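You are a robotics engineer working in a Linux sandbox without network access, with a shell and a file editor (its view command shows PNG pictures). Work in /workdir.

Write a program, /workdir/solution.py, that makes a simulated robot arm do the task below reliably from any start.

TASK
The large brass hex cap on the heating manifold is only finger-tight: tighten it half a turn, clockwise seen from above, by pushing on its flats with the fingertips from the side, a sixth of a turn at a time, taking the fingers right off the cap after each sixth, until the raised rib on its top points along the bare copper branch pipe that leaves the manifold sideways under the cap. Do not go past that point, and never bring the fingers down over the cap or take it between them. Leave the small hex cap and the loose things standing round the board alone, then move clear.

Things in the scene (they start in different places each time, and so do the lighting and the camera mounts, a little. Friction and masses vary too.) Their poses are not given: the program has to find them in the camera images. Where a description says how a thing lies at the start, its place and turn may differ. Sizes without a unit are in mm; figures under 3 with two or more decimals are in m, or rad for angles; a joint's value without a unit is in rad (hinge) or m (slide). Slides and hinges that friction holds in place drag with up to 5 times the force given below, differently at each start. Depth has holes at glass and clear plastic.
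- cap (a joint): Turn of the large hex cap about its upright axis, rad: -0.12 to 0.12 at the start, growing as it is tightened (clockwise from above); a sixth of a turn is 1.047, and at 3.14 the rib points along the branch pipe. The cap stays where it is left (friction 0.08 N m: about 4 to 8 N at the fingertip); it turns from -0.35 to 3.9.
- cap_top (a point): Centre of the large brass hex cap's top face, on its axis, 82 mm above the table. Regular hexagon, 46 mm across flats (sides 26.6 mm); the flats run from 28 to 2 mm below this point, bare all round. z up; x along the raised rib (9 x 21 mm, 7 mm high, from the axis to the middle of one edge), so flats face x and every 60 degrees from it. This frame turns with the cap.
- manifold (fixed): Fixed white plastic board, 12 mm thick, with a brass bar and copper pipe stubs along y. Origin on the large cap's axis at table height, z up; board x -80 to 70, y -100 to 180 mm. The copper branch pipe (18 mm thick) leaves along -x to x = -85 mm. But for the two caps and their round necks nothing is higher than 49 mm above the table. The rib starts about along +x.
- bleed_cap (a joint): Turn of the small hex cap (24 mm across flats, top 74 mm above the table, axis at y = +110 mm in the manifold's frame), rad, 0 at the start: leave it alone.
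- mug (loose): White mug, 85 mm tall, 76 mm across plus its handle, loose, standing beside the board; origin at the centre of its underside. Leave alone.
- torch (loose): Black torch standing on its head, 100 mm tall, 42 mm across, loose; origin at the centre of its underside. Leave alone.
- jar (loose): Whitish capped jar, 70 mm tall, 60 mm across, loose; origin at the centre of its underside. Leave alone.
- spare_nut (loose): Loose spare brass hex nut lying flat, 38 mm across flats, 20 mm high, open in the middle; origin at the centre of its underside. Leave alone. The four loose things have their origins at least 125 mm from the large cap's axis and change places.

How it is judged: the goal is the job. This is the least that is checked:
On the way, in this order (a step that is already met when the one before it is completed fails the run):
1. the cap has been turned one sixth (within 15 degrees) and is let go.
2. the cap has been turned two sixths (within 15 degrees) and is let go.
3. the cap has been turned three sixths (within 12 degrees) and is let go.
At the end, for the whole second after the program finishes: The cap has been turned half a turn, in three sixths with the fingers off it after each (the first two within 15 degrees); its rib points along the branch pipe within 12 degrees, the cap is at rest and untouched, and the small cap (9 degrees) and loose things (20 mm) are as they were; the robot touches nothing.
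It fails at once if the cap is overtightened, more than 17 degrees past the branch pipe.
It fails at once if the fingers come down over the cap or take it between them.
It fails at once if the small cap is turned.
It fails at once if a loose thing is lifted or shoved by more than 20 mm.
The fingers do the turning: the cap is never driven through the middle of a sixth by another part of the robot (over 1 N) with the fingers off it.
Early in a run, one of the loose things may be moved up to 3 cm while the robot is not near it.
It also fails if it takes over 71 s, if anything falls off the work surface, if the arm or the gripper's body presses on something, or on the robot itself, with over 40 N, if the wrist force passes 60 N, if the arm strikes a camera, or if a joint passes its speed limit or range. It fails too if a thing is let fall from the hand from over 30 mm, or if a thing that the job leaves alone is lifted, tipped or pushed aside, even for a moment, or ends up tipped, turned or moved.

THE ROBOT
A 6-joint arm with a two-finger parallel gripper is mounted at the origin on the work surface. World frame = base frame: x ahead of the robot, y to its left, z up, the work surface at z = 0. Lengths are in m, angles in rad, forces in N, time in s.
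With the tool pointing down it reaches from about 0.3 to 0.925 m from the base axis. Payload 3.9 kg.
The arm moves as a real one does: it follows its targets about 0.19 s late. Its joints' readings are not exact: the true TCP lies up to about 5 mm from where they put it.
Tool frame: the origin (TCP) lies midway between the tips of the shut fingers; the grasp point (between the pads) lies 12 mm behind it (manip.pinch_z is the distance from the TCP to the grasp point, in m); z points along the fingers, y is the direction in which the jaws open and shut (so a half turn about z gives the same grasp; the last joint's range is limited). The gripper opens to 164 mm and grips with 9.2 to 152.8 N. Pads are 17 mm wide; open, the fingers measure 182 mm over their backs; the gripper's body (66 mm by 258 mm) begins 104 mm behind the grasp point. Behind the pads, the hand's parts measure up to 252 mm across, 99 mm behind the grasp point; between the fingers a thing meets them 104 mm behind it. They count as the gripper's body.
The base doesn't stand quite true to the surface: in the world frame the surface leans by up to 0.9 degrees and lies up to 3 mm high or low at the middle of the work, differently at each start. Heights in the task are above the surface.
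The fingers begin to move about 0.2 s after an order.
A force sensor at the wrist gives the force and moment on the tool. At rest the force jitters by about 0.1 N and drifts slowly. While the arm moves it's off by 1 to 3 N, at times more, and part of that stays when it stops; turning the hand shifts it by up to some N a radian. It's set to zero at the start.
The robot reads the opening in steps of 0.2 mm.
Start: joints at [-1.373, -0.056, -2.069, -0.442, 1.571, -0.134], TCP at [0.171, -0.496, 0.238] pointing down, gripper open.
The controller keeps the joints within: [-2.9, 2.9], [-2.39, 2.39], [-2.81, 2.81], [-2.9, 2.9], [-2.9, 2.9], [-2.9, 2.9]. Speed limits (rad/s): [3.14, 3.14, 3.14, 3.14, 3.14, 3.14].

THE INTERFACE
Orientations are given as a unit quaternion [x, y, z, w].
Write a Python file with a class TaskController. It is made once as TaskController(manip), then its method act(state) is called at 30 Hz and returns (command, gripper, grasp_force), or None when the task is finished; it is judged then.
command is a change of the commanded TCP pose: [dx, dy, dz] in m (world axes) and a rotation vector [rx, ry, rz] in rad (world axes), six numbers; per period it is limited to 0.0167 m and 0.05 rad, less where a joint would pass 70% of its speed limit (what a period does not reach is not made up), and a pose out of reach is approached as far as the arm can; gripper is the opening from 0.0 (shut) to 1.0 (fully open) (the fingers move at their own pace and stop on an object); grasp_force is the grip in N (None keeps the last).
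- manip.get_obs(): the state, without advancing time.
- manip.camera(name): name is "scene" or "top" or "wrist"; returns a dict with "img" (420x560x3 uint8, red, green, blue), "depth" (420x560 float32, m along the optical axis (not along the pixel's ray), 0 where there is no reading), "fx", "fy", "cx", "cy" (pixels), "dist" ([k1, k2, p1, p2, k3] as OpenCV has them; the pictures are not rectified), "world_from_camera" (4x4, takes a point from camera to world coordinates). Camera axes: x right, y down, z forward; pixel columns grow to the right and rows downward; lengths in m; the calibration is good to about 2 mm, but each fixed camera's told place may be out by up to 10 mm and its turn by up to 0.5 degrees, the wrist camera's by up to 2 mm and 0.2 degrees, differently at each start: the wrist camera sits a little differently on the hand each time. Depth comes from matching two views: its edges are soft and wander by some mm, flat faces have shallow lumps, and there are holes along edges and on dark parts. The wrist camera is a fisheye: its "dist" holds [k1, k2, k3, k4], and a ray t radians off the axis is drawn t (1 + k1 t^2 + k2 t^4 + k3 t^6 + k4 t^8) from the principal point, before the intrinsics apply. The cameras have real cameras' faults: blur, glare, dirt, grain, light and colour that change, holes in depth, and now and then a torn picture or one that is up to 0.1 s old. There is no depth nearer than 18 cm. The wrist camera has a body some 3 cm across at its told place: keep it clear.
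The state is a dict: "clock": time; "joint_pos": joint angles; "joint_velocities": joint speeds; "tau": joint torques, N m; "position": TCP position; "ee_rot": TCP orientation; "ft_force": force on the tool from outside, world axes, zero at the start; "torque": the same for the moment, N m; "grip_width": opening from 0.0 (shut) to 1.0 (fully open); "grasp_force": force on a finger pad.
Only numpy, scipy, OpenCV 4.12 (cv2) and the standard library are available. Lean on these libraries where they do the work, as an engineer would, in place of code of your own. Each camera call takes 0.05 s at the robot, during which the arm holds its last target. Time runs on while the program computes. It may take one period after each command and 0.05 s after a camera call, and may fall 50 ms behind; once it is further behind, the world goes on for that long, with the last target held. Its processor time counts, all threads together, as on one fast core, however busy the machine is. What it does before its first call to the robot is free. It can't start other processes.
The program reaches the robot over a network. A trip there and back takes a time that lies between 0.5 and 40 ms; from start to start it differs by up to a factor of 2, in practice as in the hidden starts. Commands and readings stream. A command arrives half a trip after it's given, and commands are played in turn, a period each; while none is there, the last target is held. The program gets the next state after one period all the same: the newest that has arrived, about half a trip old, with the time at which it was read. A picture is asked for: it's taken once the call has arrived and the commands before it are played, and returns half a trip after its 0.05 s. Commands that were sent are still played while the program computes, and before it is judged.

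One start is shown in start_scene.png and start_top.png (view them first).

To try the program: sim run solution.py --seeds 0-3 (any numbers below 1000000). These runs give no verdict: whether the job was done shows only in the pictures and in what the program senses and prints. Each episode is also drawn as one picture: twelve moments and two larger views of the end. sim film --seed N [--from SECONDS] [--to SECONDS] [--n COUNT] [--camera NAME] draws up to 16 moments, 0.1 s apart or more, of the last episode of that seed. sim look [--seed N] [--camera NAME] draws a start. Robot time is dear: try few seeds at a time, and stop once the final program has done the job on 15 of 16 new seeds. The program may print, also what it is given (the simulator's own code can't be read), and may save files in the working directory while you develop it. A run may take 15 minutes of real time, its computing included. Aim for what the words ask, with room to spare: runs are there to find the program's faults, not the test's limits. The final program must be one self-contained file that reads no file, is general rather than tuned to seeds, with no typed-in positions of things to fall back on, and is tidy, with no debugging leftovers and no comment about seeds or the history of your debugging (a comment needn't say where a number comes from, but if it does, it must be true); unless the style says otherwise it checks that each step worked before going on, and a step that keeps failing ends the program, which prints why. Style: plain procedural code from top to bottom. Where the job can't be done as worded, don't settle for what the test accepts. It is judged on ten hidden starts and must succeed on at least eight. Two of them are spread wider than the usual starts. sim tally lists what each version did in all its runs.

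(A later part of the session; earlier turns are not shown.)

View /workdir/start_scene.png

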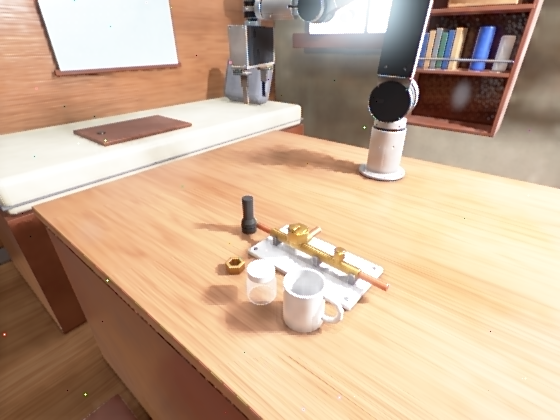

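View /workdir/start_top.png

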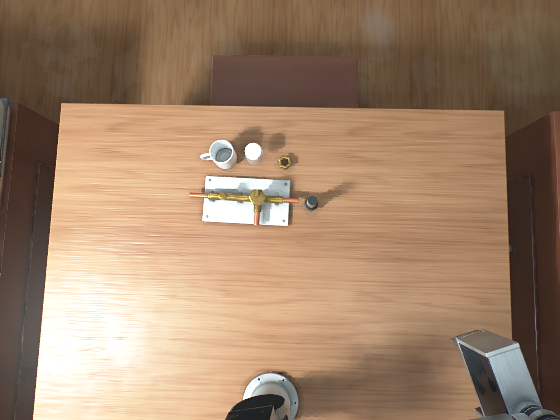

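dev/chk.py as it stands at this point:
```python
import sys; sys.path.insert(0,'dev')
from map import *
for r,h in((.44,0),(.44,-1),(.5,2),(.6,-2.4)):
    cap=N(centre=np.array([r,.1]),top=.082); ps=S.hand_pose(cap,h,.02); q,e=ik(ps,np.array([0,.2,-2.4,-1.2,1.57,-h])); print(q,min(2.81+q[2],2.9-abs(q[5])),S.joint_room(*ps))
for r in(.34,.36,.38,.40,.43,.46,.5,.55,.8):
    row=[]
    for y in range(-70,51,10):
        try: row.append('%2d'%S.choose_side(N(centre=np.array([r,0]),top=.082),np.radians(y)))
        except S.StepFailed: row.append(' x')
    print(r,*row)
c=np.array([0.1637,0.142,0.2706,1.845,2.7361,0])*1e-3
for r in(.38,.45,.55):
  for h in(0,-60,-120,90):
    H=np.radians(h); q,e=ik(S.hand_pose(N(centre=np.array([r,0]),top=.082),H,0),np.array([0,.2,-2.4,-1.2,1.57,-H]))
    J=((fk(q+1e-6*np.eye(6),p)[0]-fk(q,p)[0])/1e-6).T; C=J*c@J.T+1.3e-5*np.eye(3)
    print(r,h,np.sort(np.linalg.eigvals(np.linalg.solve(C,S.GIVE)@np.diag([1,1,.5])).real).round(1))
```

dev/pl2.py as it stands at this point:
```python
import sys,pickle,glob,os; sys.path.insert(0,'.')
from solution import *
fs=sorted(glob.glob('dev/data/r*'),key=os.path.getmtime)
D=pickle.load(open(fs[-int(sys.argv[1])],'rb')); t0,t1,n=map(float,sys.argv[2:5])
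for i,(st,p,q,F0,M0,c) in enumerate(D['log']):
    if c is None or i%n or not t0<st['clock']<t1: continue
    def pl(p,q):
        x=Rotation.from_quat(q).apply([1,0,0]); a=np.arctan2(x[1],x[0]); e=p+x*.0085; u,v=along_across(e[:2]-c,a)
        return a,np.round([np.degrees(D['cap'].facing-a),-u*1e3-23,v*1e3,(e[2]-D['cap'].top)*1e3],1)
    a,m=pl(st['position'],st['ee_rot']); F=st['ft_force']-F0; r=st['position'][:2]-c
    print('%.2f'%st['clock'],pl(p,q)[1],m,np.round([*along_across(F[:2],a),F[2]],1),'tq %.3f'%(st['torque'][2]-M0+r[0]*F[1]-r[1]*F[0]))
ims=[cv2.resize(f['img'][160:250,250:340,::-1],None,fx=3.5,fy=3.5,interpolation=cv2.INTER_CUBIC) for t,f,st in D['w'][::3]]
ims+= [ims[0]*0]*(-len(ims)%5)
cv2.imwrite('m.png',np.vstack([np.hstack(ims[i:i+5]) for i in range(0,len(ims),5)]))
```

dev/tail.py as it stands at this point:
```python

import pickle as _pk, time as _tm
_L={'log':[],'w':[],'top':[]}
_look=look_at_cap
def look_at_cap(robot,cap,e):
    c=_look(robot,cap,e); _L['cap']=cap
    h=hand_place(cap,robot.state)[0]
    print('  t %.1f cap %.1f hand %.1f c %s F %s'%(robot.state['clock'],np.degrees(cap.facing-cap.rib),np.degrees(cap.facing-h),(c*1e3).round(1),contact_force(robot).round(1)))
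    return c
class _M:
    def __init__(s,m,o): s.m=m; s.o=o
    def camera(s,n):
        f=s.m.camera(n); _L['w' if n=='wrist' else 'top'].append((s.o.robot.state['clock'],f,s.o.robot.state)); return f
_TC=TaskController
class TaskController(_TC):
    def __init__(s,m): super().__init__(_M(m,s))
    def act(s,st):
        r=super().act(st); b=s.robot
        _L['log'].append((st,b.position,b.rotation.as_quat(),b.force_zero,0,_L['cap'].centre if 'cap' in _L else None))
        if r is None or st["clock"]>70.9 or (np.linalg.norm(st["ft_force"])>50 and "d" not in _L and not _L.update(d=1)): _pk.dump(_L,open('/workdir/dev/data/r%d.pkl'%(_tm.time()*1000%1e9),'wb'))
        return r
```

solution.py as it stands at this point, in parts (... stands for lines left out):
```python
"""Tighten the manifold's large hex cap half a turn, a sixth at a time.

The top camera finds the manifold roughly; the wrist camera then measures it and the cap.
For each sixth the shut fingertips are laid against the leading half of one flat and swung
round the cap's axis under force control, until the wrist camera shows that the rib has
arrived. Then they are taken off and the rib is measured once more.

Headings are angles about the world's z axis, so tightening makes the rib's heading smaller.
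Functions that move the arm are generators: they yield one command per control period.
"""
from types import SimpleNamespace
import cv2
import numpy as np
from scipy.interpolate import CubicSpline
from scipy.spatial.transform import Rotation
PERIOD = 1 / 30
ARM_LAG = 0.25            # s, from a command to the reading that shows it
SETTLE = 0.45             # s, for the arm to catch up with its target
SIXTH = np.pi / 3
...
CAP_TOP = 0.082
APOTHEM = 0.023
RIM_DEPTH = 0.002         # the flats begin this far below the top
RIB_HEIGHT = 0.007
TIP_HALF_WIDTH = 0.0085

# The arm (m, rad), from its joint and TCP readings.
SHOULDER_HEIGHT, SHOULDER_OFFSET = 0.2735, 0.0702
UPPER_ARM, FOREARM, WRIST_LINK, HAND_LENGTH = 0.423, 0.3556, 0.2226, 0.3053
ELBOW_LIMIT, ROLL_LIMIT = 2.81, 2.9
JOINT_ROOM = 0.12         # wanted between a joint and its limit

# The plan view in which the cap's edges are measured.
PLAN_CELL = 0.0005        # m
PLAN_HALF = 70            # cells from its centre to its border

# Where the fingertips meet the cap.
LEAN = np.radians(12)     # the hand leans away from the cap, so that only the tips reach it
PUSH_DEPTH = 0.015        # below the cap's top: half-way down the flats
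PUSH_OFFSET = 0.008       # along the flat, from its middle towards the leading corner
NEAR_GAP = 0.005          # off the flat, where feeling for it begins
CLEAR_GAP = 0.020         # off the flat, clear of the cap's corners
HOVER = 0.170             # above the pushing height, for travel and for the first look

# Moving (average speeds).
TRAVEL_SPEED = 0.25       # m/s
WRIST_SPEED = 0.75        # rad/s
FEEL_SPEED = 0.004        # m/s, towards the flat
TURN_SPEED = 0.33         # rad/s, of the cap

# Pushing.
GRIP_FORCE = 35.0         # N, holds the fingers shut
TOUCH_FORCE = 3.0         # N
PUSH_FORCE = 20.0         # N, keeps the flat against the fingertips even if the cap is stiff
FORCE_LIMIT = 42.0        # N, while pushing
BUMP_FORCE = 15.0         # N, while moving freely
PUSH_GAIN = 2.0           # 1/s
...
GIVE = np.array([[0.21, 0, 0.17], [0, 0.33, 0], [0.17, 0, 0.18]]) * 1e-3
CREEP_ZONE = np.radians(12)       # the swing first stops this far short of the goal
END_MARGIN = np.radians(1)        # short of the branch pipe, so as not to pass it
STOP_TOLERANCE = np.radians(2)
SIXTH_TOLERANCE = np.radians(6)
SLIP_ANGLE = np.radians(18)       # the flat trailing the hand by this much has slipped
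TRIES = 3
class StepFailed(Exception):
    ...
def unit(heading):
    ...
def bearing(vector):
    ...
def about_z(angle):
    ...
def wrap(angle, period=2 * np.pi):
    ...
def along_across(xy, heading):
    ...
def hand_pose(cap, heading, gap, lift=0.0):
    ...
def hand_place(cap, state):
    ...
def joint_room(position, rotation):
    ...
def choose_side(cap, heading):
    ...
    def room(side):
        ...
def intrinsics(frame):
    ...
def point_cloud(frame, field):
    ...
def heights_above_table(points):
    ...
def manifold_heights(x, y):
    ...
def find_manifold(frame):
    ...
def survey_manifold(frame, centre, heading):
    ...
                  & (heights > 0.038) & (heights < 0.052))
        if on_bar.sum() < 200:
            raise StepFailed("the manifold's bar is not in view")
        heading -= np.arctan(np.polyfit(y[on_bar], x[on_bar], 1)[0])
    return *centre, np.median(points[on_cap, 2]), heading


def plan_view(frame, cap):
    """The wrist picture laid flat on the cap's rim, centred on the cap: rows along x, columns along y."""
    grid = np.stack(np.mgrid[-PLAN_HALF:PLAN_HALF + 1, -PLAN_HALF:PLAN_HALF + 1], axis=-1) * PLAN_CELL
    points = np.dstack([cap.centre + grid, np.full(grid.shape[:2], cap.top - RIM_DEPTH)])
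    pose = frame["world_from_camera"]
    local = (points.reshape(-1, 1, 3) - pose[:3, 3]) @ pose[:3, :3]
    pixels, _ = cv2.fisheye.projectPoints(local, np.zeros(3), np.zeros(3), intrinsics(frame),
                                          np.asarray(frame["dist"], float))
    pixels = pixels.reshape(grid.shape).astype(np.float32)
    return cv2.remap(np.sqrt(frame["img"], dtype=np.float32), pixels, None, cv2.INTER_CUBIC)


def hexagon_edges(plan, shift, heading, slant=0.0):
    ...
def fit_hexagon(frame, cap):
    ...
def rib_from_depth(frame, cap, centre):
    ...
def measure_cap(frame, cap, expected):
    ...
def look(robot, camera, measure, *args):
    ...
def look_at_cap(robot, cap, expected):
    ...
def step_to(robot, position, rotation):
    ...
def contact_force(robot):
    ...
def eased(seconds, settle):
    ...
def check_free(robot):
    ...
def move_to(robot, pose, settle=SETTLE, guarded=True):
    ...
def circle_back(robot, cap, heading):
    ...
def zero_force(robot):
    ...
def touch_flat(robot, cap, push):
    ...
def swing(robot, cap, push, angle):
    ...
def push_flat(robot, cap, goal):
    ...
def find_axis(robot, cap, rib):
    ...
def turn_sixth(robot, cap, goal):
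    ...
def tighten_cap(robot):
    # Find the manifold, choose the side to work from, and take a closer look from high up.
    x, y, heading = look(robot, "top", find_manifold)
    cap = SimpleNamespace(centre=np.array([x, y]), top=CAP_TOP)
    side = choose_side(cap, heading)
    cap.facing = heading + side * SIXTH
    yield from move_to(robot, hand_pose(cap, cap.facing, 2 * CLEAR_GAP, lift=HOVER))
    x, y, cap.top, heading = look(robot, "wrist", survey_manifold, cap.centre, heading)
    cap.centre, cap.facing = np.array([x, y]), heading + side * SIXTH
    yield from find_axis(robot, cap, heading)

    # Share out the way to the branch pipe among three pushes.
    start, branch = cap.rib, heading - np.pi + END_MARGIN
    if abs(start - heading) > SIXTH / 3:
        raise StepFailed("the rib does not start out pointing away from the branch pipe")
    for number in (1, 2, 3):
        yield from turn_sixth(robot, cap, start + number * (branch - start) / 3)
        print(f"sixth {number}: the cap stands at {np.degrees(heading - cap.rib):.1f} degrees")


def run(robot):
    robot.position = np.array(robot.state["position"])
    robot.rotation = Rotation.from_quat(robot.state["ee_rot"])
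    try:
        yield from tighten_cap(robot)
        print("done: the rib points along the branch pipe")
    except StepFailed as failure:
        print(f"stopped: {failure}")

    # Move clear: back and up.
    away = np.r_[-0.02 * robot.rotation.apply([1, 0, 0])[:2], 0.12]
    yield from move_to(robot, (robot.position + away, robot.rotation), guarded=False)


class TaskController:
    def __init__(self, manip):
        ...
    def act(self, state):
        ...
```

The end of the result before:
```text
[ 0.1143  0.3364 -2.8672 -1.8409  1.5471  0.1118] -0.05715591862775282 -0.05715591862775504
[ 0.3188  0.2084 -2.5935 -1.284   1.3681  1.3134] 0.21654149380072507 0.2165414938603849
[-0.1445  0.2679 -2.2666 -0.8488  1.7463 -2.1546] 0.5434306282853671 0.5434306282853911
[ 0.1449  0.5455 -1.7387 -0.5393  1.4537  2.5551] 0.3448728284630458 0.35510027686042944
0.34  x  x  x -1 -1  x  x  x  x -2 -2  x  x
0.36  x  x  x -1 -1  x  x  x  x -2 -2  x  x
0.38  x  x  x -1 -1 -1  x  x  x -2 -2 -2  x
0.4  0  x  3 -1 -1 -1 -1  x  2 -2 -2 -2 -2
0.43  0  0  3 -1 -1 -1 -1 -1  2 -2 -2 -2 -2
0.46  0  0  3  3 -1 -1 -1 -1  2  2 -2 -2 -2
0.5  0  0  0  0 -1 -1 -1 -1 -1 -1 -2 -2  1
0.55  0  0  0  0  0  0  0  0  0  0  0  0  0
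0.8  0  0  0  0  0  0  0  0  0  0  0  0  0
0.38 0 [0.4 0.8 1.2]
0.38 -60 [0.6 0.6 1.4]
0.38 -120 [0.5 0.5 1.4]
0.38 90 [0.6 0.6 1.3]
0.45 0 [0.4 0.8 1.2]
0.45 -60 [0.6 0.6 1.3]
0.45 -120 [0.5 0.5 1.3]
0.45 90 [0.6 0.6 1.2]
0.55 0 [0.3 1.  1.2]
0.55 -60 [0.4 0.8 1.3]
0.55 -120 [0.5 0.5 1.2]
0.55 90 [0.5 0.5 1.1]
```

```bash
cd /workdir; python3 - <<'E'
s=open('solution.py').read()
s=s.replace("LEAN = np.radians(12) ","LEAN = np.radians(10) ").replace("CLEAR_GAP = 0.020 ","CLEAR_GAP = 0.014 ").replace("JOINT_ROOM = 0.12 ","JOINT_ROOM = 0.08 ")
s=s.replace("hand_pose(cap, cap.facing, 2 * CLEAR_GAP, lift=HOVER)","hand_pose(cap, cap.facing, HOVER_GAP, lift=HOVER)")
s=s.replace("HOVER = 0.170 ","HOVER_GAP = 0.040         # off the flat, for the first look\nHOVER = 0.170 ")
s=s.replace("# Moving (average","SWEPT_RADIUS = 0.064      # round the cap's axis, taken up by the fingers\n\n# Moving (average").replace("first look\n\nSWEPT","first look\nSWEPT")
s=s.replace('''def plan_view(''','''def count_obstacles(frame, cap):
    """Number of depth points that stand where the fingers will go round the cap."""
    points = point_cloud(frame, 0.5)
    behind = -(points[:, :2] - cap.centre) @ unit(cap.facing - SIXTH / 2)
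    radius = np.linalg.norm(points[:, :2] - cap.centre, axis=1)
    level = points[:, 2] - (cap.top - PUSH_DEPTH)
    return np.sum((radius > APOTHEM + CLEAR_GAP) & (radius < SWEPT_RADIUS) & (behind > radius / 2)
                  & (level > -0.008) & (level < 0.05))


def plan_view(''')
s=s.replace("    yield from find_axis(robot, cap, heading)","""    if look(robot, "wrist", count_obstacles, cap) > 12:
        raise StepFailed("something stands in the fingers' way")
    yield from find_axis(robot, cap, heading)""")
open('solution.py','w').write(s)
E
python3 dev/chk.py | sed -n 5,13p
cat >> dev/tail.py <<'E'
_cs=choose_side
def choose_side(cap,h):
    import os
    k=_cs(cap,h); print('  r %.3f rel yaw %.0f side %d'%(np.linalg.norm(cap.centre),np.degrees(h-bearing(cap.centre)),k)); return FORCE if FORCE is not None else k
_co=count_obstacles
def count_obstacles(f,cap):
    n=_co(f,cap); print('  obst',n,'facing %.2f'%np.degrees(cap.facing)); return n
FORCE=None
E
sed -i 's/D\[.cap.\].facing-a/D["cap"].facing-a/' dev/pl2.py
cat solution.py dev/tail.py > dev/logged.py; sim run dev/logged.py --seeds 202; sim run dev/logged.py --seeds 207;  python3 dev/pl2.py 1 11 19 5
```

View /workdir/m.png

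```text
0.34  x  x  x -1 -1  x  x  x  x -2 -2  x  x
0.36  x  x  x -1 -1  x  x  x  x -2 -2  x  x
0.38  x  x  x -1 -1 -1  x  x  x -2 -2 -2  x
0.4  0  x  3 -1 -1 -1 -1  x  2 -2 -2 -2 -2
0.43  0  0  3 -1 -1 -1 -1 -1  2 -2 -2 -2 -2
0.46  0  0  0  0 -1 -1 -1 -1 -1 -1 -2 -2 -2
0.5  0  0  0  0  0  0  0  0  0  0  0  0  0
0.55  0  0  0  0  0  0  0  0  0  0  0  0  0
0.8  0  0  0  0  0  0  0  0  0  0  0  0  0
seed 202: stopped at 49.58 s: the program stopped with an error, or used up its computing time (49.58 s, 0.42 s of it while the program computed)
  peaks (forces smoothed over 0.04 s; joint_speed as a share of its limit): {'wrist_N': 28.69, 'joint_speed': 0.31}
  printed:
    Traceback (most recent call last):
      File "/workdir/dev/logged.py", line 556, in act
        if r is None or st["clock"]>70.9 or (np.linalg.norm(st["ft_force"])>50 and "d" not in _L and not _L.update(d=1)): _pk.dump(_L,open('/workdir/dev/data/r%d.pkl'%(_tm.time()*1000%1e9),'wb'))
                                                                                                                          ~~~~~~~~^^^^^^^^^^^^^^^^^^^^^^^^^^^^^^^^^^^^^^^^^^^^^^^^^^^^^^^^^^^^^^^^^
    OSError: [Errno 27] File too large
      r 0.475 rel yaw 11 side -1
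      obst 0 facing -49.46
      obst 0 facing -49.46
      obst 0 facing -49.46
      t 7.7 cap -59.2 hand 60.0 c [473.4  -4.1] F [ 0.2 -0.2 -0.3]
      t 10.2 cap -58.9 hand 0.0 c [472.7  -5.1] F [-0. -0.  0.]
      t 17.4 cap -12.7 hand 48.1 c [473.1  -3.8] F [-7.4 20.8  0.2]
      t 19.3 cap 1.1 hand 61.3 c [473.3  -4.3] F [-3.2 21.1  2.7]
      t 22.7 cap 1.0 hand 0.0 c [472.2  -5. ] F [0.2 0.4 0.1]
    sixth 1: the cap stands at 61.0 degrees
      t 29.9 cap 46.9 hand 47.4 c [473.1  -4.2] F [-8.2 20.9  0.3]
      t 31.8 cap 60.3 hand 60.2 c [473.2  -4.4] F [-3.9 21.4  2.5]
      t 35.2 cap 60.0 hand 0.0 c [471.7  -5. ] F [-0.2  0.1 -0. ]
    sixth 2: the cap stands at 120.0 degrees
      t 42.5 cap 106.1 hand 46.7 c [473.   -4.2] F [-8.3 20.7 -0.1]
      t 44.3 cap 119.4 hand 59.6 c [473.1  -4.3] F [-3.9 21.1  2.3]
      t 47.7 cap 119.6 hand 0.0 c [471.7  -4.8] F [ 0.   0.  -0.7]
    sixth 3: the cap stands at 179.6 degrees
    done: the rib points along the branch pipe
seed 202 drawn, picture: /workdir/pics/film_32_202.png
1 run
seed 207: stopped at 50.98 s: the program stopped with an error, or used up its computing time (50.98 s, 0.42 s of it while the program computed)
  peaks (forces smoothed over 0.04 s; joint_speed as a share of its limit): {'wrist_N': 22.34, 'joint_speed': 0.27}
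  printed:
    Traceback (most recent call last):
      File "/workdir/dev/logged.py", line 556, in act
        if r is None or st["clock"]>70.9 or (np.linalg.norm(st["ft_force"])>50 and "d" not in _L and not _L.update(d=1)): _pk.dump(_L,open('/workdir/dev/data/r%d.pkl'%(_tm.time()*1000%1e9),'wb'))
                                                                                                                          ~~~~~~~~^^^^^^^^^^^^^^^^^^^^^^^^^^^^^^^^^^^^^^^^^^^^^^^^^^^^^^^^^^^^^^^^^
    OSError: [Errno 27] File too large
      r 0.427 rel yaw -30 side -1
      obst 0 facing -78.27
      obst 0 facing -78.27
      obst 0 facing -78.27
      t 8.2 cap -56.2 hand 60.0 c [433.7  75.1] F [ 0.2 -0.   0.4]
      t 10.6 cap -55.9 hand 0.0 c [436.2  74.7] F [-0.4 -0.1  0.4]
      t 18.1 cap -11.7 hand 50.3 c [433.9  74.2] F [ 9.5 16.9  1.2]
      t 20.0 cap 1.7 hand 64.4 c [433.6  74.7] F [13.8 13.2  1.3]
      t 23.5 cap 2.2 hand 0.0 c [436.4  74.5] F [ 0.1 -0.1  0.2]
    sixth 1: the cap stands at 62.2 degrees
      t 31.0 cap 46.4 hand 48.6 c [434.   74.4] F [ 8.5 17.4  1.7]
      t 32.9 cap 60.0 hand 62.9 c [433.5  75. ] F [13.1 13.5  2.2]
      t 36.4 cap 60.5 hand 0.0 c [436.5  74.5] F [-0.2 -0.2 -0.1]
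    sixth 2: the cap stands at 120.5 degrees
      t 43.8 cap 105.7 hand 46.9 c [434.3  74. ] F [ 7.2 18.1  2.5]
      t 45.7 cap 117.9 hand 60.1 c [433.8  74.9] F [11.5 14.6  3.2]
      t 49.1 cap 118.6 hand 0.0 c [436.4  74.6] F [-0.4  0.1 -0. ]
    sixth 3: the cap stands at 178.6 degrees
    done: the rib points along the branch pipe
seed 207 drawn, picture: /workdir/pics/film_33_207.png
1 run
Traceback (most recent call last):
  File "/workdir/dev/pl2.py", line 4, in <module>
    D=pickle.load(open(fs[-int(sys.argv[1])],'rb')); t0,t1,n=map(float,sys.argv[2:5])
_pickle.UnpicklingError: pickle data was truncated
```

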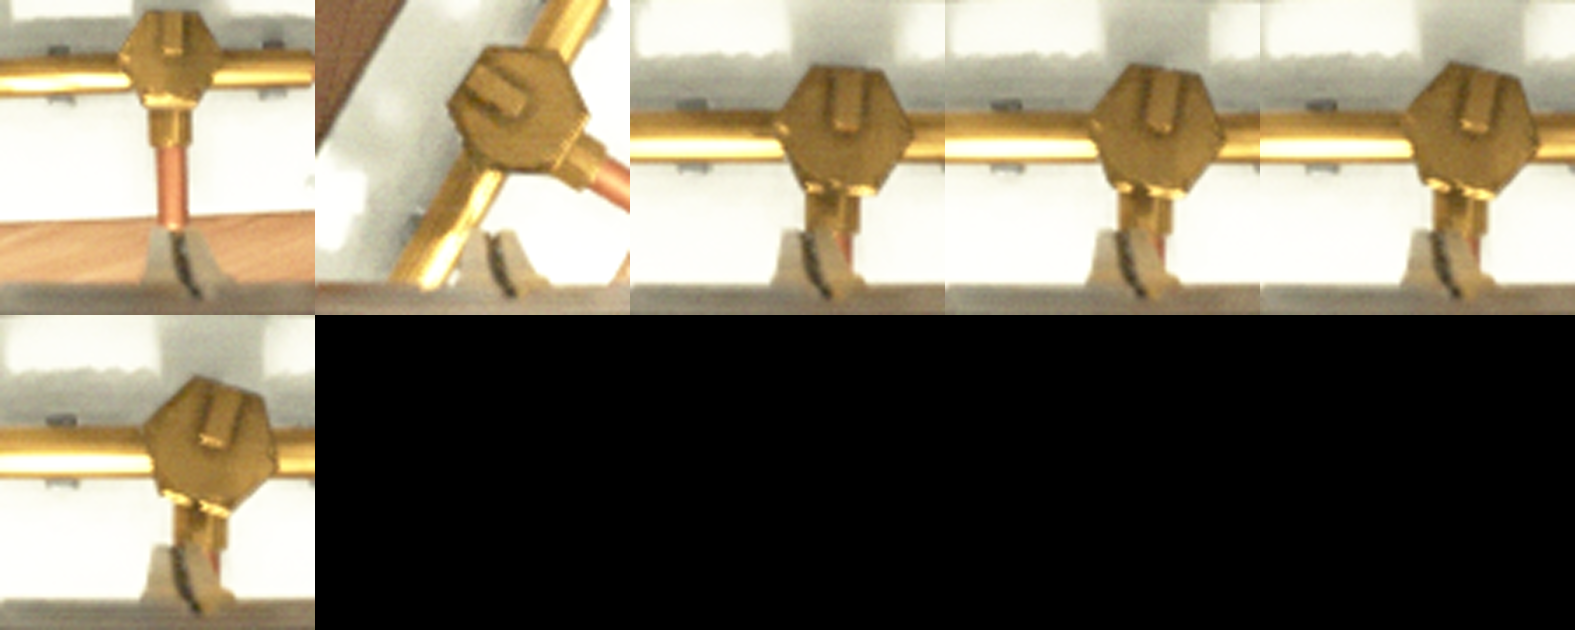

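```bash
cd /workdir; ls -t dev/data/r* | head -2 | xargs rm; sed -i "s/append((s.o.robot.state\['clock'\],f,s.o.robot.state))/append((s.o.robot.state['clock'],{k:v for k,v in f.items() if k!='depth'},s.o.robot.state))/" dev/tail.py
cat solution.py dev/tail.py | sed 's/^FORCE=None/FORCE=2/' > dev/logged.py; sim run dev/logged.py --seeds 106; cat solution.py dev/tail.py | sed 's/^FORCE=None/FORCE=3/' > dev/logged.py; sim run dev/logged.py --seeds 207; python3 dev/pl2.py 1 0 0 5; ls -t pics | head -2
```

View /workdir/m.png

```text
seed 106: ran (53.71 s, 0.4 s of it while the program computed)
  peaks (forces smoothed over 0.04 s; joint_speed as a share of its limit): {'wrist_N': 29.3, 'joint_speed': 0.29}
  printed:
      r 0.488 rel yaw 6 side 0
      obst 0 facing 117.71
      obst 0 facing 117.71
      obst 0 facing 117.71
      t 9.1 cap 119.0 hand 60.0 c [482.3 -84.6] F [-0.4 -0.1 -0.1]
      t 11.5 cap 120.0 hand 0.0 c [482.3 -83.7] F [ 0.1  0.  -0.4]
      t 19.1 cap 163.6 hand 47.7 c [483.1 -82.6] F [ -0.9 -21.1   1.2]
      t 21.1 cap 179.9 hand 63.9 c [482.6 -84. ] F [ -6.2 -19.6  -2.7]
      t 24.6 cap 180.4 hand 0.0 c [482.3 -83.4] F [-0.4 -0.5 -0.1]
    sixth 1: the cap stands at 60.4 degrees
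      t 32.2 cap 224.2 hand 47.3 c [482.8 -83.6] F [ -0.3 -21.2   1.2]
      t 34.1 cap 239.3 hand 62.6 c [482.4 -84.5] F [ -5.4 -20.1  -3.5]
      t 37.6 cap 240.7 hand 0.0 c [482.3 -83.5] F [-0.2 -0.1  0.1]
    sixth 2: the cap stands at 120.7 degrees
      t 45.2 cap 283.7 hand 47.0 c [482.8 -83.4] F [ -0.2 -21.    1.2]
      t 47.1 cap 299.4 hand 62.4 c [482.6 -84.3] F [ -5.6 -19.8  -3. ]
      t 50.6 cap 300.0 hand 0.0 c [482.4 -83.6] F [-0.   0.1  0. ]
    sixth 3: the cap stands at 180.0 degrees
    done: the rib points along the branch pipe
seed 106 drawn, picture: /workdir/pics/film_34_106.png
1 run
seed 207: ran (53.13 s, 0.37 s of it while the program computed)
  peaks (forces smoothed over 0.04 s; joint_speed as a share of its limit): {'wrist_N': 28.06, 'joint_speed': 0.26}
  printed:
      r 0.427 rel yaw -30 side -1
      obst 0 facing 162.02
      obst 0 facing 162.02
      obst 0 facing 162.02
      t 10.1 cap 183.4 hand 60.0 c [434.2  76.8] F [0.1 0.4 0.1]
      t 12.6 cap 183.4 hand 0.0 c [433.1  76.1] F [-0.1  0.3  0.1]
      t 19.8 cap 230.5 hand 49.9 c [434.   76.9] F [ 11.5 -16.9   1. ]
      t 21.6 cap 242.1 hand 61.4 c [434.   77.4] F [  8.6 -18.6   0.2]
      t 25.1 cap 241.0 hand 0.0 c [432.9  76.1] F [ 0.  -0.2 -0. ]
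    sixth 1: the cap stands at 61.0 degrees
      t 32.3 cap 289.0 hand 48.4 c [433.8  77. ] F [ 12.3 -16.3   1. ]
      t 34.1 cap 300.9 hand 59.9 c [433.9  77.4] F [  9.6 -18.8   0.5]
      t 37.5 cap 300.4 hand 0.0 c [432.7  76.2] F [-0.1 -0.3  0.2]
    sixth 2: the cap stands at 120.4 degrees
      t 44.8 cap 347.1 hand 47.0 c [434.3  77. ] F [ 12.5 -16.1   1.3]
      t 46.5 cap 359.3 hand 58.9 c [434.3  77.2] F [  9.5 -18.5  -0. ]
      t 49.9 cap 358.8 hand 0.0 c [433.4  76. ] F [ 0.3 -0.2  0.1]
    sixth 3: the cap stands at 178.8 degrees
    done: the rib points along the branch pipe
seed 207 drawn, picture: /workdir/pics/film_35_207.png
1 run
film_35_207.png
film_34_106.png
```

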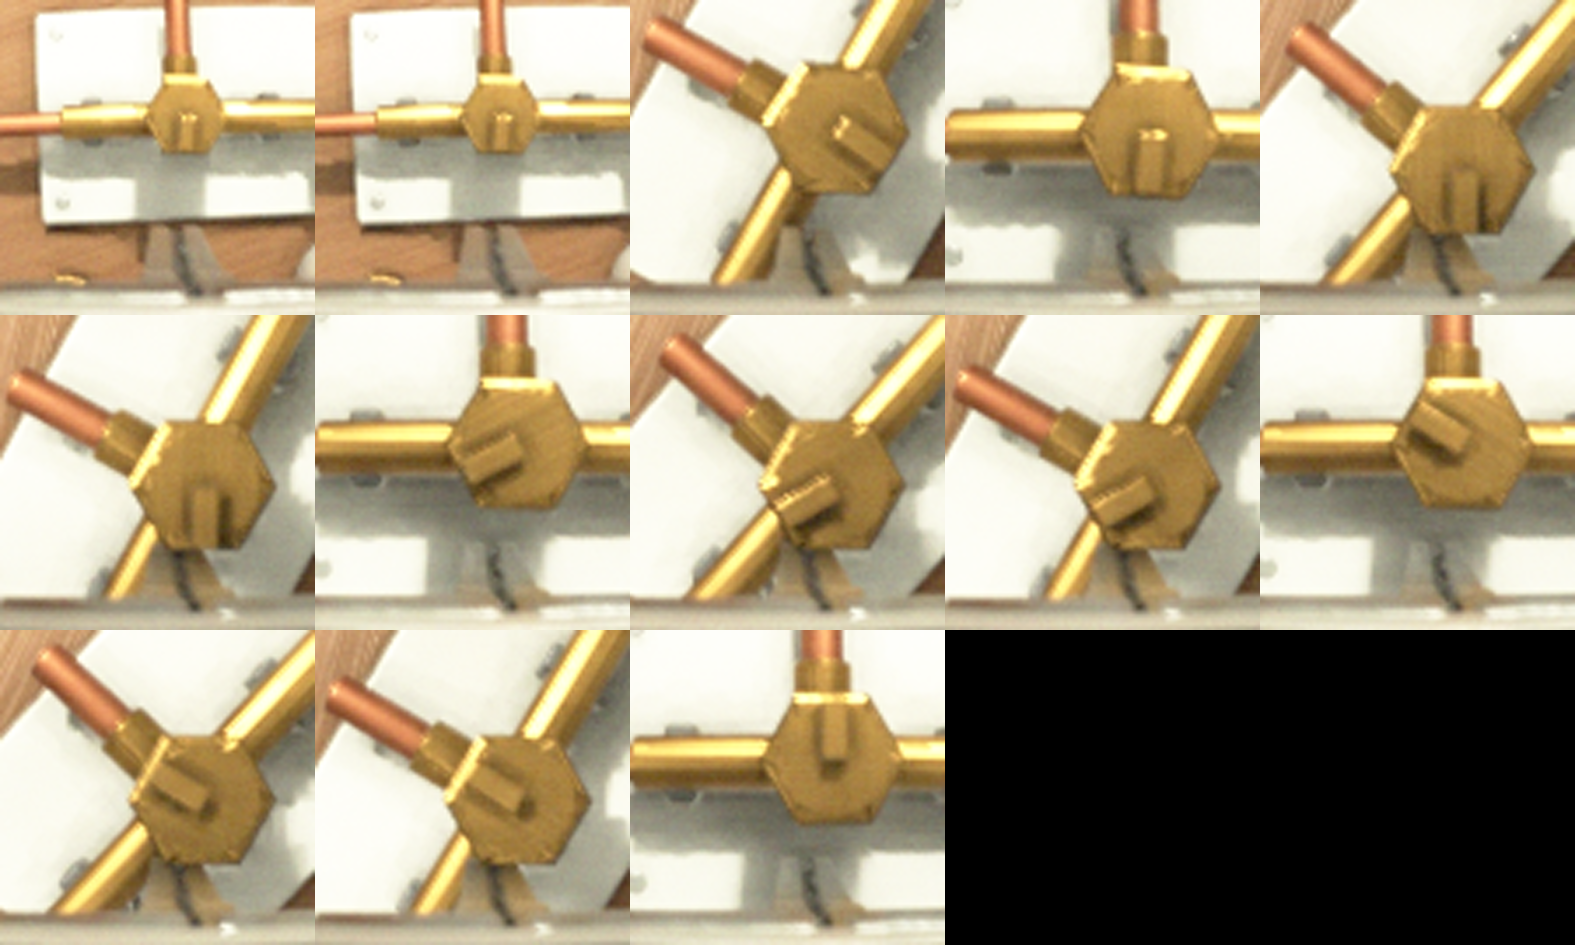

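```bash
cd /workdir; python3 - <<'E'
s=open('solution.py').read()
s=s.replace("The top camera finds the manifold roughly; the wrist camera then measures it and the cap.\n","The top camera finds the manifold roughly, which settles the side from which the arm has room\nto work; the wrist camera then measures the manifold and the cap.\n")
s=s.replace("# Move clear: back and up.","# Move clear: up, and a little back.")
open('solution.py','w').write(s)
E
awk 'length>110' solution.py; python3 -m pyflakes solution.py 2>/dev/null; sed -n '1,150p' solution.py; tail -55 solution.py
```

```bash
cd /workdir; sim run solution.py --seeds 300-307 | grep -v -e printed -e drawn
```

```text
"""Tighten the manifold's large hex cap half a turn, a sixth at a time.

The top camera finds the manifold roughly, which settles the side from which the arm has room
to work; the wrist camera then measures the manifold and the cap.
For each sixth the shut fingertips are laid against the leading half of one flat and swung
round the cap's axis under force control, until the wrist camera shows that the rib has
arrived. Then they are taken off and the rib is measured once more.

Headings are angles about the world's z axis, so tightening makes the rib's heading smaller.
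Functions that move the arm are generators: they yield one command per control period.
"""
from types import SimpleNamespace

import cv2
import numpy as np
from scipy.interpolate import CubicSpline
from scipy.spatial.transform import Rotation

PERIOD = 1 / 30
ARM_LAG = 0.25            # s, from a command to the reading that shows it
SETTLE = 0.45             # s, for the arm to catch up with its target
SIXTH = np.pi / 3

# The cap and the fingers (m).
CAP_TOP = 0.082
APOTHEM = 0.023
RIM_DEPTH = 0.002         # the flats begin this far below the top
RIB_HEIGHT = 0.007
TIP_HALF_WIDTH = 0.0085

# The arm (m, rad), from its joint and TCP readings.
SHOULDER_HEIGHT, SHOULDER_OFFSET = 0.2735, 0.0702
UPPER_ARM, FOREARM, WRIST_LINK, HAND_LENGTH = 0.423, 0.3556, 0.2226, 0.3053
ELBOW_LIMIT, ROLL_LIMIT = 2.81, 2.9
JOINT_ROOM = 0.08         # wanted between a joint and its limit

# The plan view in which the cap's edges are measured.
PLAN_CELL = 0.0005        # m
PLAN_HALF = 70            # cells from its centre to its border

# Where the fingertips meet the cap.
LEAN = np.radians(10)     # the hand leans away from the cap, so that only the tips reach it
PUSH_DEPTH = 0.015        # below the cap's top: half-way down the flats
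PUSH_OFFSET = 0.008       # along the flat, from its middle towards the leading corner
NEAR_GAP = 0.005          # off the flat, where feeling for it begins
CLEAR_GAP = 0.014         # off the flat, clear of the cap's corners
HOVER_GAP = 0.040         # off the flat, for the first look
HOVER = 0.170             # above the pushing height, for travel and for the first look
SWEPT_RADIUS = 0.064      # round the cap's axis, taken up by the fingers

# Moving (average speeds).
TRAVEL_SPEED = 0.25       # m/s
WRIST_SPEED = 0.75        # rad/s
FEEL_SPEED = 0.004        # m/s, towards the flat
TURN_SPEED = 0.33         # rad/s, of the cap

# Pushing.
GRIP_FORCE = 35.0         # N, holds the fingers shut
TOUCH_FORCE = 3.0         # N
PUSH_FORCE = 20.0         # N, keeps the flat against the fingertips even if the cap is stiff
FORCE_LIMIT = 42.0        # N, while pushing
BUMP_FORCE = 15.0         # N, while moving freely
PUSH_GAIN = 2.0           # 1/s
# The arm's measured give (m/N): outwards from the base, sideways, up.
GIVE = np.array([[0.21, 0, 0.17], [0, 0.33, 0], [0.17, 0, 0.18]]) * 1e-3

CREEP_ZONE = np.radians(12)       # the swing first stops this far short of the goal
END_MARGIN = np.radians(1)        # short of the branch pipe, so as not to pass it
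STOP_TOLERANCE = np.radians(2)
SIXTH_TOLERANCE = np.radians(6)
SLIP_ANGLE = np.radians(18)       # the flat trailing the hand by this much has slipped
TRIES = 3


class StepFailed(Exception):
    """A step did not work; the message says why."""


# ---------------------------------------------------------------- geometry

def unit(heading):
    return np.array([np.cos(heading), np.sin(heading)])


def bearing(vector):
    return np.arctan2(vector[1], vector[0])


def about_z(angle):
    return Rotation.from_euler("z", angle)


def wrap(angle, period=2 * np.pi):
    return (angle + period / 2) % period - period / 2


def along_across(xy, heading):
    """Components of planar vectors along a heading and to the left of it."""
    return xy @ unit(heading), xy @ unit(heading + np.pi / 2)


def hand_pose(cap, heading, gap, lift=0.0):
    """TCP pose with the fingertips `gap` off the flat that is pushed towards `heading`."""
    rotation = Rotation.from_euler("xyz", [np.pi, -LEAN, heading])
    xy = cap.centre - (APOTHEM + gap) * unit(heading) + PUSH_OFFSET * unit(heading + np.pi / 2)
    tip_edge = np.r_[xy, cap.top - PUSH_DEPTH + lift]
    return tip_edge - rotation.apply([TIP_HALF_WIDTH, 0, 0]), rotation


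def hand_place(cap, state):
    """Heading of the hand and its offset along the flat, as measured."""
    forward = Rotation.from_quat(state["ee_rot"]).apply([1, 0, 0])
    heading = bearing(forward)
    tip_edge = state["position"] + TIP_HALF_WIDTH * forward
    return heading, along_across(tip_edge[:2] - cap.centre, heading)[1]


def joint_room(position, rotation):
    """How far the elbow and the last joint stay from their limits at a TCP pose, whichever is less."""
    wrist = position - rotation.apply([0, 0, HAND_LENGTH])
    reach = np.sqrt(wrist[0] ** 2 + wrist[1] ** 2 - SHOULDER_OFFSET ** 2)
    in_arm_plane = about_z(np.arctan2(SHOULDER_OFFSET, reach) - bearing(wrist)) * rotation
    forward, pointing = in_arm_plane.apply([[1, 0, 0], [0, 0, 1]])
    pitch = np.arctan2(pointing[0], -pointing[2])
    span = np.hypot(reach - WRIST_LINK * np.cos(pitch),
                    wrist[2] - WRIST_LINK * np.sin(pitch) - SHOULDER_HEIGHT)
    elbow = np.arccos(np.clip((span ** 2 - UPPER_ARM ** 2 - FOREARM ** 2) / (2 * UPPER_ARM * FOREARM), -1, 1))
    return min(ELBOW_LIMIT - elbow, ROLL_LIMIT - abs(bearing(forward)))


def choose_side(cap, heading):
    """Sixths from the manifold's heading to the direction in which each push begins.

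    The side nearest the branch pipe is taken, among those that leave the joints room.
    """
    def room(side):
        swept = heading + side * SIXTH + np.radians([10, -10, -30, -50, -70])
        return min(JOINT_ROOM, *(joint_room(*hand_pose(cap, h, CLEAR_GAP)) for h in swept))

    side = max((0, -1, 1, 2, -2, 3), key=room)
    if room(side) < 0:
        raise StepFailed("the arm cannot reach round the cap")
    return side


# ---------------------------------------------------------------- seeing

def intrinsics(frame):
    return np.array([[frame["fx"], 0, frame["cx"]], [0, frame["fy"], frame["cy"]], [0, 0, 1]])

    for _ in range(TRIES):
        yield from push_flat(robot, cap, goal)
        look_at_cap(robot, cap, cap.rib)
        left = cap.rib - goal
        if left < -2 * SIXTH_TOLERANCE:
            raise StepFailed(f"the cap went {np.degrees(-left):.0f} degrees too far")
        if left < SIXTH_TOLERANCE:
            return
    raise StepFailed(f"the cap is still {np.degrees(left):.0f} degrees short after {TRIES} pushes")


def tighten_cap(robot):
    # Find the manifold, choose the side to work from, and take a closer look from high up.
    x, y, heading = look(robot, "top", find_manifold)
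    cap = SimpleNamespace(centre=np.array([x, y]), top=CAP_TOP)
    side = choose_side(cap, heading)
    cap.facing = heading + side * SIXTH
    yield from move_to(robot, hand_pose(cap, cap.facing, HOVER_GAP, lift=HOVER))
    x, y, cap.top, heading = look(robot, "wrist", survey_manifold, cap.centre, heading)
    cap.centre, cap.facing = np.array([x, y]), heading + side * SIXTH
    if look(robot, "wrist", count_obstacles, cap) > 12:
        raise StepFailed("something stands in the fingers' way")
    yield from find_axis(robot, cap, heading)

    # Share out the way to the branch pipe among three pushes.
    start, branch = cap.rib, heading - np.pi + END_MARGIN
    if abs(start - heading) > SIXTH / 3:
        raise StepFailed("the rib does not start out pointing away from the branch pipe")
    for number in (1, 2, 3):
        yield from turn_sixth(robot, cap, start + number * (branch - start) / 3)
        print(f"sixth {number}: the cap stands at {np.degrees(heading - cap.rib):.1f} degrees")


def run(robot):
    robot.position = np.array(robot.state["position"])
    robot.rotation = Rotation.from_quat(robot.state["ee_rot"])
    try:
        yield from tighten_cap(robot)
        print("done: the rib points along the branch pipe")
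    except StepFailed as failure:
        print(f"stopped: {failure}")

    # Move clear: up, and a little back.
    away = np.r_[-0.02 * robot.rotation.apply([1, 0, 0])[:2], 0.12]
    yield from move_to(robot, (robot.position + away, robot.rotation), guarded=False)


class TaskController:
    def __init__(self, manip):
        self.robot = SimpleNamespace(manip=manip, state=None, force_zero=np.zeros(3))
        self.commands = run(self.robot)

    def act(self, state):
        self.robot.state = state
        return next(self.commands, None)
```

```text
seed 300: ran (49.38 s, 0.4 s of it while the program computed)
  peaks (forces smoothed over 0.04 s; joint_speed as a share of its limit): {'wrist_N': 26.07, 'joint_speed': 0.35}
    sixth 1: the cap stands at 63.8 degrees
    sixth 2: the cap stands at 121.5 degrees
    sixth 3: the cap stands at 178.9 degrees
    done: the rib points along the branch pipe
seed 301: ran (49.78 s, 0.46 s of it while the program computed)
  peaks (forces smoothed over 0.04 s; joint_speed as a share of its limit): {'wrist_N': 24.04, 'joint_speed': 0.36}
    sixth 1: the cap stands at 60.6 degrees
    sixth 2: the cap stands at 119.3 degrees
    sixth 3: the cap stands at 178.0 degrees
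    done: the rib points along the branch pipe
seed 302: ran (50.69 s, 0.44 s of it while the program computed)
  peaks (forces smoothed over 0.04 s; joint_speed as a share of its limit): {'wrist_N': 24.61, 'joint_speed': 0.34}
    sixth 1: the cap stands at 58.3 degrees
    sixth 2: the cap stands at 119.1 degrees
    sixth 3: the cap stands at 179.7 degrees
    done: the rib points along the branch pipe
seed 303: ran (48.54 s, 0.42 s of it while the program computed)
  peaks (forces smoothed over 0.04 s; joint_speed as a share of its limit): {'wrist_N': 26.99, 'joint_speed': 0.36}
    sixth 1: the cap stands at 59.2 degrees
    sixth 2: the cap stands at 119.5 degrees
    sixth 3: the cap stands at 179.3 degrees
    done: the rib points along the branch pipe
seed 304: ran (50.31 s, 0.43 s of it while the program computed)
  peaks (forces smoothed over 0.04 s; joint_speed as a share of its limit): {'wrist_N': 22.88, 'joint_speed': 0.36}
    sixth 1: the cap stands at 62.8 degrees
    sixth 2: the cap stands at 120.8 degrees
    sixth 3: the cap stands at 178.0 degrees
    done: the rib points along the branch pipe
seed 305: ran (51.6 s, 0.45 s of it while the program computed)
  peaks (forces smoothed over 0.04 s; joint_speed as a share of its limit): {'wrist_N': 23.35, 'joint_speed': 0.34}
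    sixth 1: the cap stands at 55.5 degrees
    sixth 2: the cap stands at 116.5 degrees
    sixth 3: the cap stands at 178.2 degrees
    done: the rib points along the branch pipe
seed 306: ran (49.28 s, 0.46 s of it while the program computed)
  peaks (forces smoothed over 0.04 s; joint_speed as a share of its limit): {'wrist_N': 31.39, 'joint_speed': 0.37}
    sixth 1: the cap stands at 67.2 degrees
    sixth 2: the cap stands at 124.4 degrees
    sixth 3: the cap stands at 180.6 degrees
    done: the rib points along the branch pipe
seed 307: ran (51.28 s, 0.45 s of it while the program computed)
  peaks (forces smoothed over 0.04 s; joint_speed as a share of its limit): {'wrist_N': 21.43, 'joint_speed': 0.36}
    sixth 1: the cap stands at 61.6 degrees
    sixth 2: the cap stands at 120.0 degrees
    sixth 3: the cap stands at 177.9 degrees
    done: the rib points along the branch pipe
8 run
```

```bash
cd /workdir; sim run solution.py --seeds 308-315 | grep -v -e printed -e drawn; sim tally; python3 - <<'E'
import cv2,glob,numpy as np
W=[];T=[]
for s in range(300,316):
    im=cv2.imread(glob.glob(f'pics/film_*_{s}.png')[0])
    w=cv2.resize(im[815:925,235:375],None,fx=2.8,fy=2.8,interpolation=cv2.INTER_CUBIC); cv2.putText(w,str(s),(5,20),0,.7,(0,255,255),2); W.append(w)
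    a=np.vstack([im[70:200,40:240],im[520:650,940:1140]]); T.append(a)
cv2.imwrite('m.png',np.vstack([np.hstack(W[i:i+4]) for i in range(0,16,4)]))
cv2.imwrite('m2.png',np.vstack([np.hstack(T[i:i+8]) for i in (0,8)]))
E
```

View /workdir/m.png

View /workdir/m2.png

```text
seed 308: ran (50.78 s, 0.43 s of it while the program computed)
  peaks (forces smoothed over 0.04 s; joint_speed as a share of its limit): {'wrist_N': 23.05, 'joint_speed': 0.35}
    sixth 1: the cap stands at 56.1 degrees
    sixth 2: the cap stands at 117.7 degrees
    sixth 3: the cap stands at 178.6 degrees
    done: the rib points along the branch pipe
seed 309: ran (49.53 s, 0.43 s of it while the program computed)
  peaks (forces smoothed over 0.04 s; joint_speed as a share of its limit): {'wrist_N': 22.47, 'joint_speed': 0.36}
    sixth 1: the cap stands at 65.7 degrees
    sixth 2: the cap stands at 121.5 degrees
    sixth 3: the cap stands at 178.5 degrees
    done: the rib points along the branch pipe
seed 310: ran (50.27 s, 0.38 s of it while the program computed)
  peaks (forces smoothed over 0.04 s; joint_speed as a share of its limit): {'wrist_N': 23.34, 'joint_speed': 0.29}
    sixth 1: the cap stands at 59.8 degrees
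    sixth 2: the cap stands at 119.4 degrees
    sixth 3: the cap stands at 180.1 degrees
    done: the rib points along the branch pipe
seed 311: ran (50.86 s, 0.42 s of it while the program computed)
  peaks (forces smoothed over 0.04 s; joint_speed as a share of its limit): {'wrist_N': 24.88, 'joint_speed': 0.36}
    sixth 1: the cap stands at 64.2 degrees
    sixth 2: the cap stands at 121.5 degrees
    sixth 3: the cap stands at 179.0 degrees
    done: the rib points along the branch pipe
seed 312: ran (48.73 s, 0.38 s of it while the program computed)
  peaks (forces smoothed over 0.04 s; joint_speed as a share of its limit): {'wrist_N': 24.21, 'joint_speed': 0.34}
    sixth 1: the cap stands at 59.4 degrees
    sixth 2: the cap stands at 118.9 degrees
    sixth 3: the cap stands at 179.4 degrees
    done: the rib points along the branch pipe
seed 313: ran (50.18 s, 0.38 s of it while the program computed)
  peaks (forces smoothed over 0.04 s; joint_speed as a share of its limit): {'wrist_N': 26.03, 'joint_speed': 0.36}
    sixth 1: the cap stands at 56.9 degrees
    sixth 2: the cap stands at 117.8 degrees
    sixth 3: the cap stands at 178.6 degrees
    done: the rib points along the branch pipe
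seed 314: ran (50.39 s, 0.4 s of it while the program computed)
  peaks (forces smoothed over 0.04 s; joint_speed as a share of its limit): {'wrist_N': 26.25, 'joint_speed': 0.36}
    sixth 1: the cap stands at 63.5 degrees
    sixth 2: the cap stands at 120.6 degrees
    sixth 3: the cap stands at 178.2 degrees
    done: the rib points along the branch pipe
seed 315: ran (50.59 s, 0.36 s of it while the program computed)
  peaks (forces smoothed over 0.04 s; joint_speed as a share of its limit): {'wrist_N': 27.04, 'joint_speed': 0.34}
    sixth 1: the cap stands at 62.9 degrees
    sixth 2: the cap stands at 120.6 degrees
    sixth 3: the cap stands at 178.8 degrees
    done: the rib points along the branch pipe
8 run
versions 1-3: 3 runs
version 4, dev/logged.py: 1 runs, on seeds 1; peak wrist force 24 N, highest fall 0 mm, largest shift of a thing to be left alone 0 mm
version 5, dev/logged.py: 1 runs, on seeds 1; peak wrist force 36 N, highest fall 0 mm, largest shift of a thing to be left alone 0 mm
version 6, dev/logged.py: 3 runs, on seeds 2-3,6; peak wrist force 26 N, highest fall 0 mm, largest shift of a thing to be left alone 0 mm
version 7, solution.py: 10 runs, on seeds 100-109; peak wrist force 37 N, highest fall 0 mm, largest shift of a thing to be left alone 0 mm
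version 8, dev/logged.py: 1 runs, on seeds 109; peak wrist force 37 N, highest fall 0 mm, largest shift of a thing to be left alone 0 mm
version 9, dev/logged.py: 2 runs, on seeds 106,109; peak wrist force 30 N, highest fall 0 mm, largest shift of a thing to be left alone 0 mm
version 10, solution.py: 8 runs, on seeds 200-207; peak wrist force 61 N, highest fall 0 mm, largest shift of a thing to be left alone 0 mm
version 11, dev/logged.py: 2 runs, on seeds 202,207; peak wrist force 61 N, highest fall 0 mm, largest shift of a thing to be left alone 0 mm
version 12, dev/logged.py: 2 runs, on seeds 202,207; peak wrist force 29 N, highest fall 0 mm, largest shift of a thing to be left alone 0 mm
version 13, dev/logged.py: 1 runs, on seeds 106; peak wrist force 29 N, highest fall 0 mm, largest shift of a thing to be left alone 0 mm
version 14, dev/logged.py: 1 runs, on seeds 207; peak wrist force 28 N, highest fall 0 mm, largest shift of a thing to be left alone 0 mm
version 15, solution.py as it stands: 16 runs, on seeds 300-315; peak wrist force 31 N, highest fall 0 mm, largest shift of a thing to be left alone 0 mm
```

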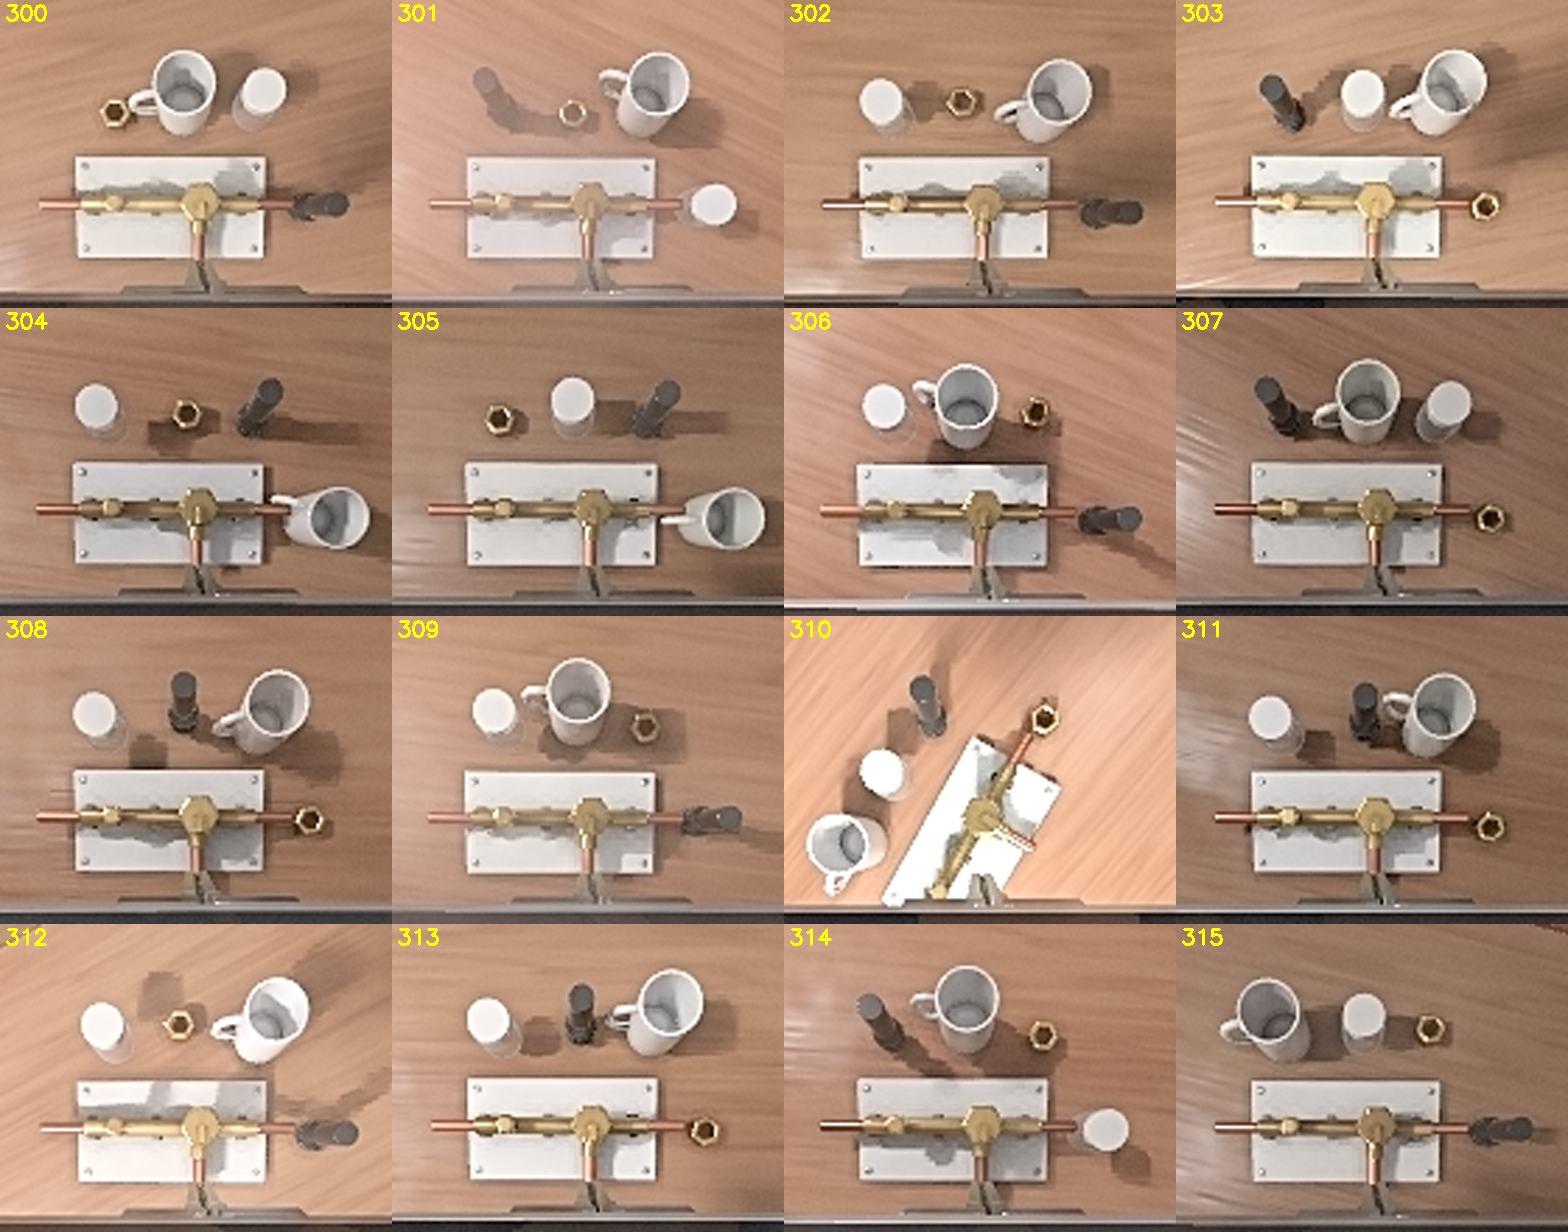

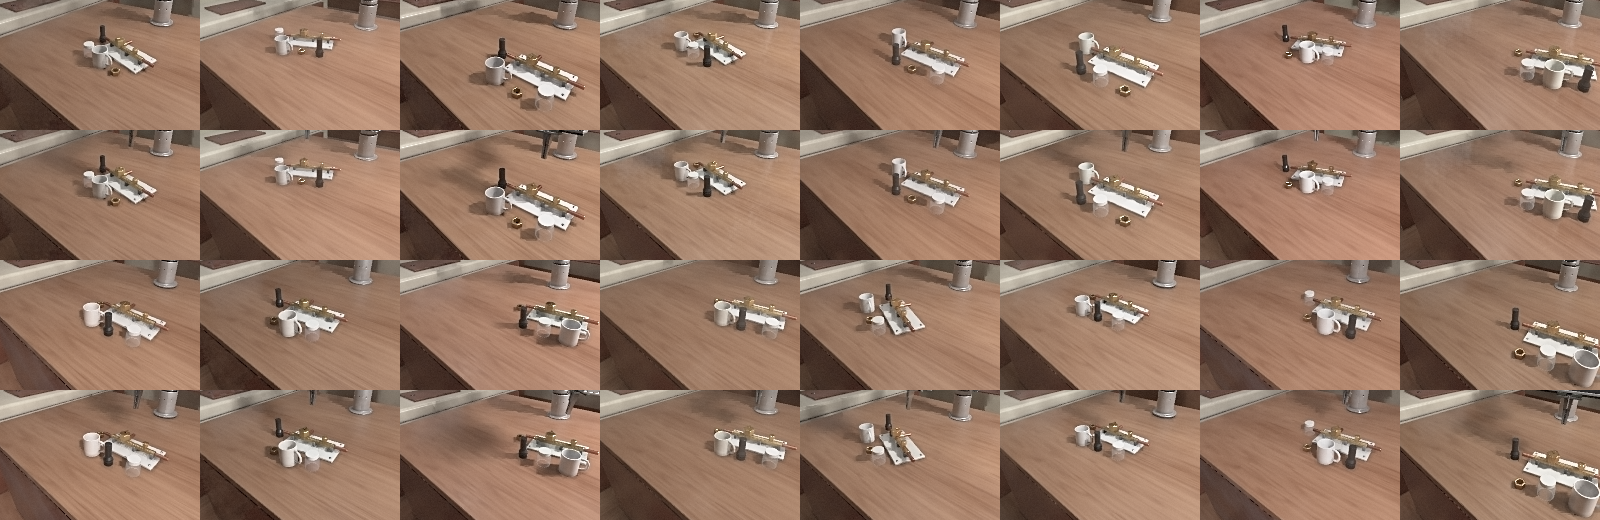

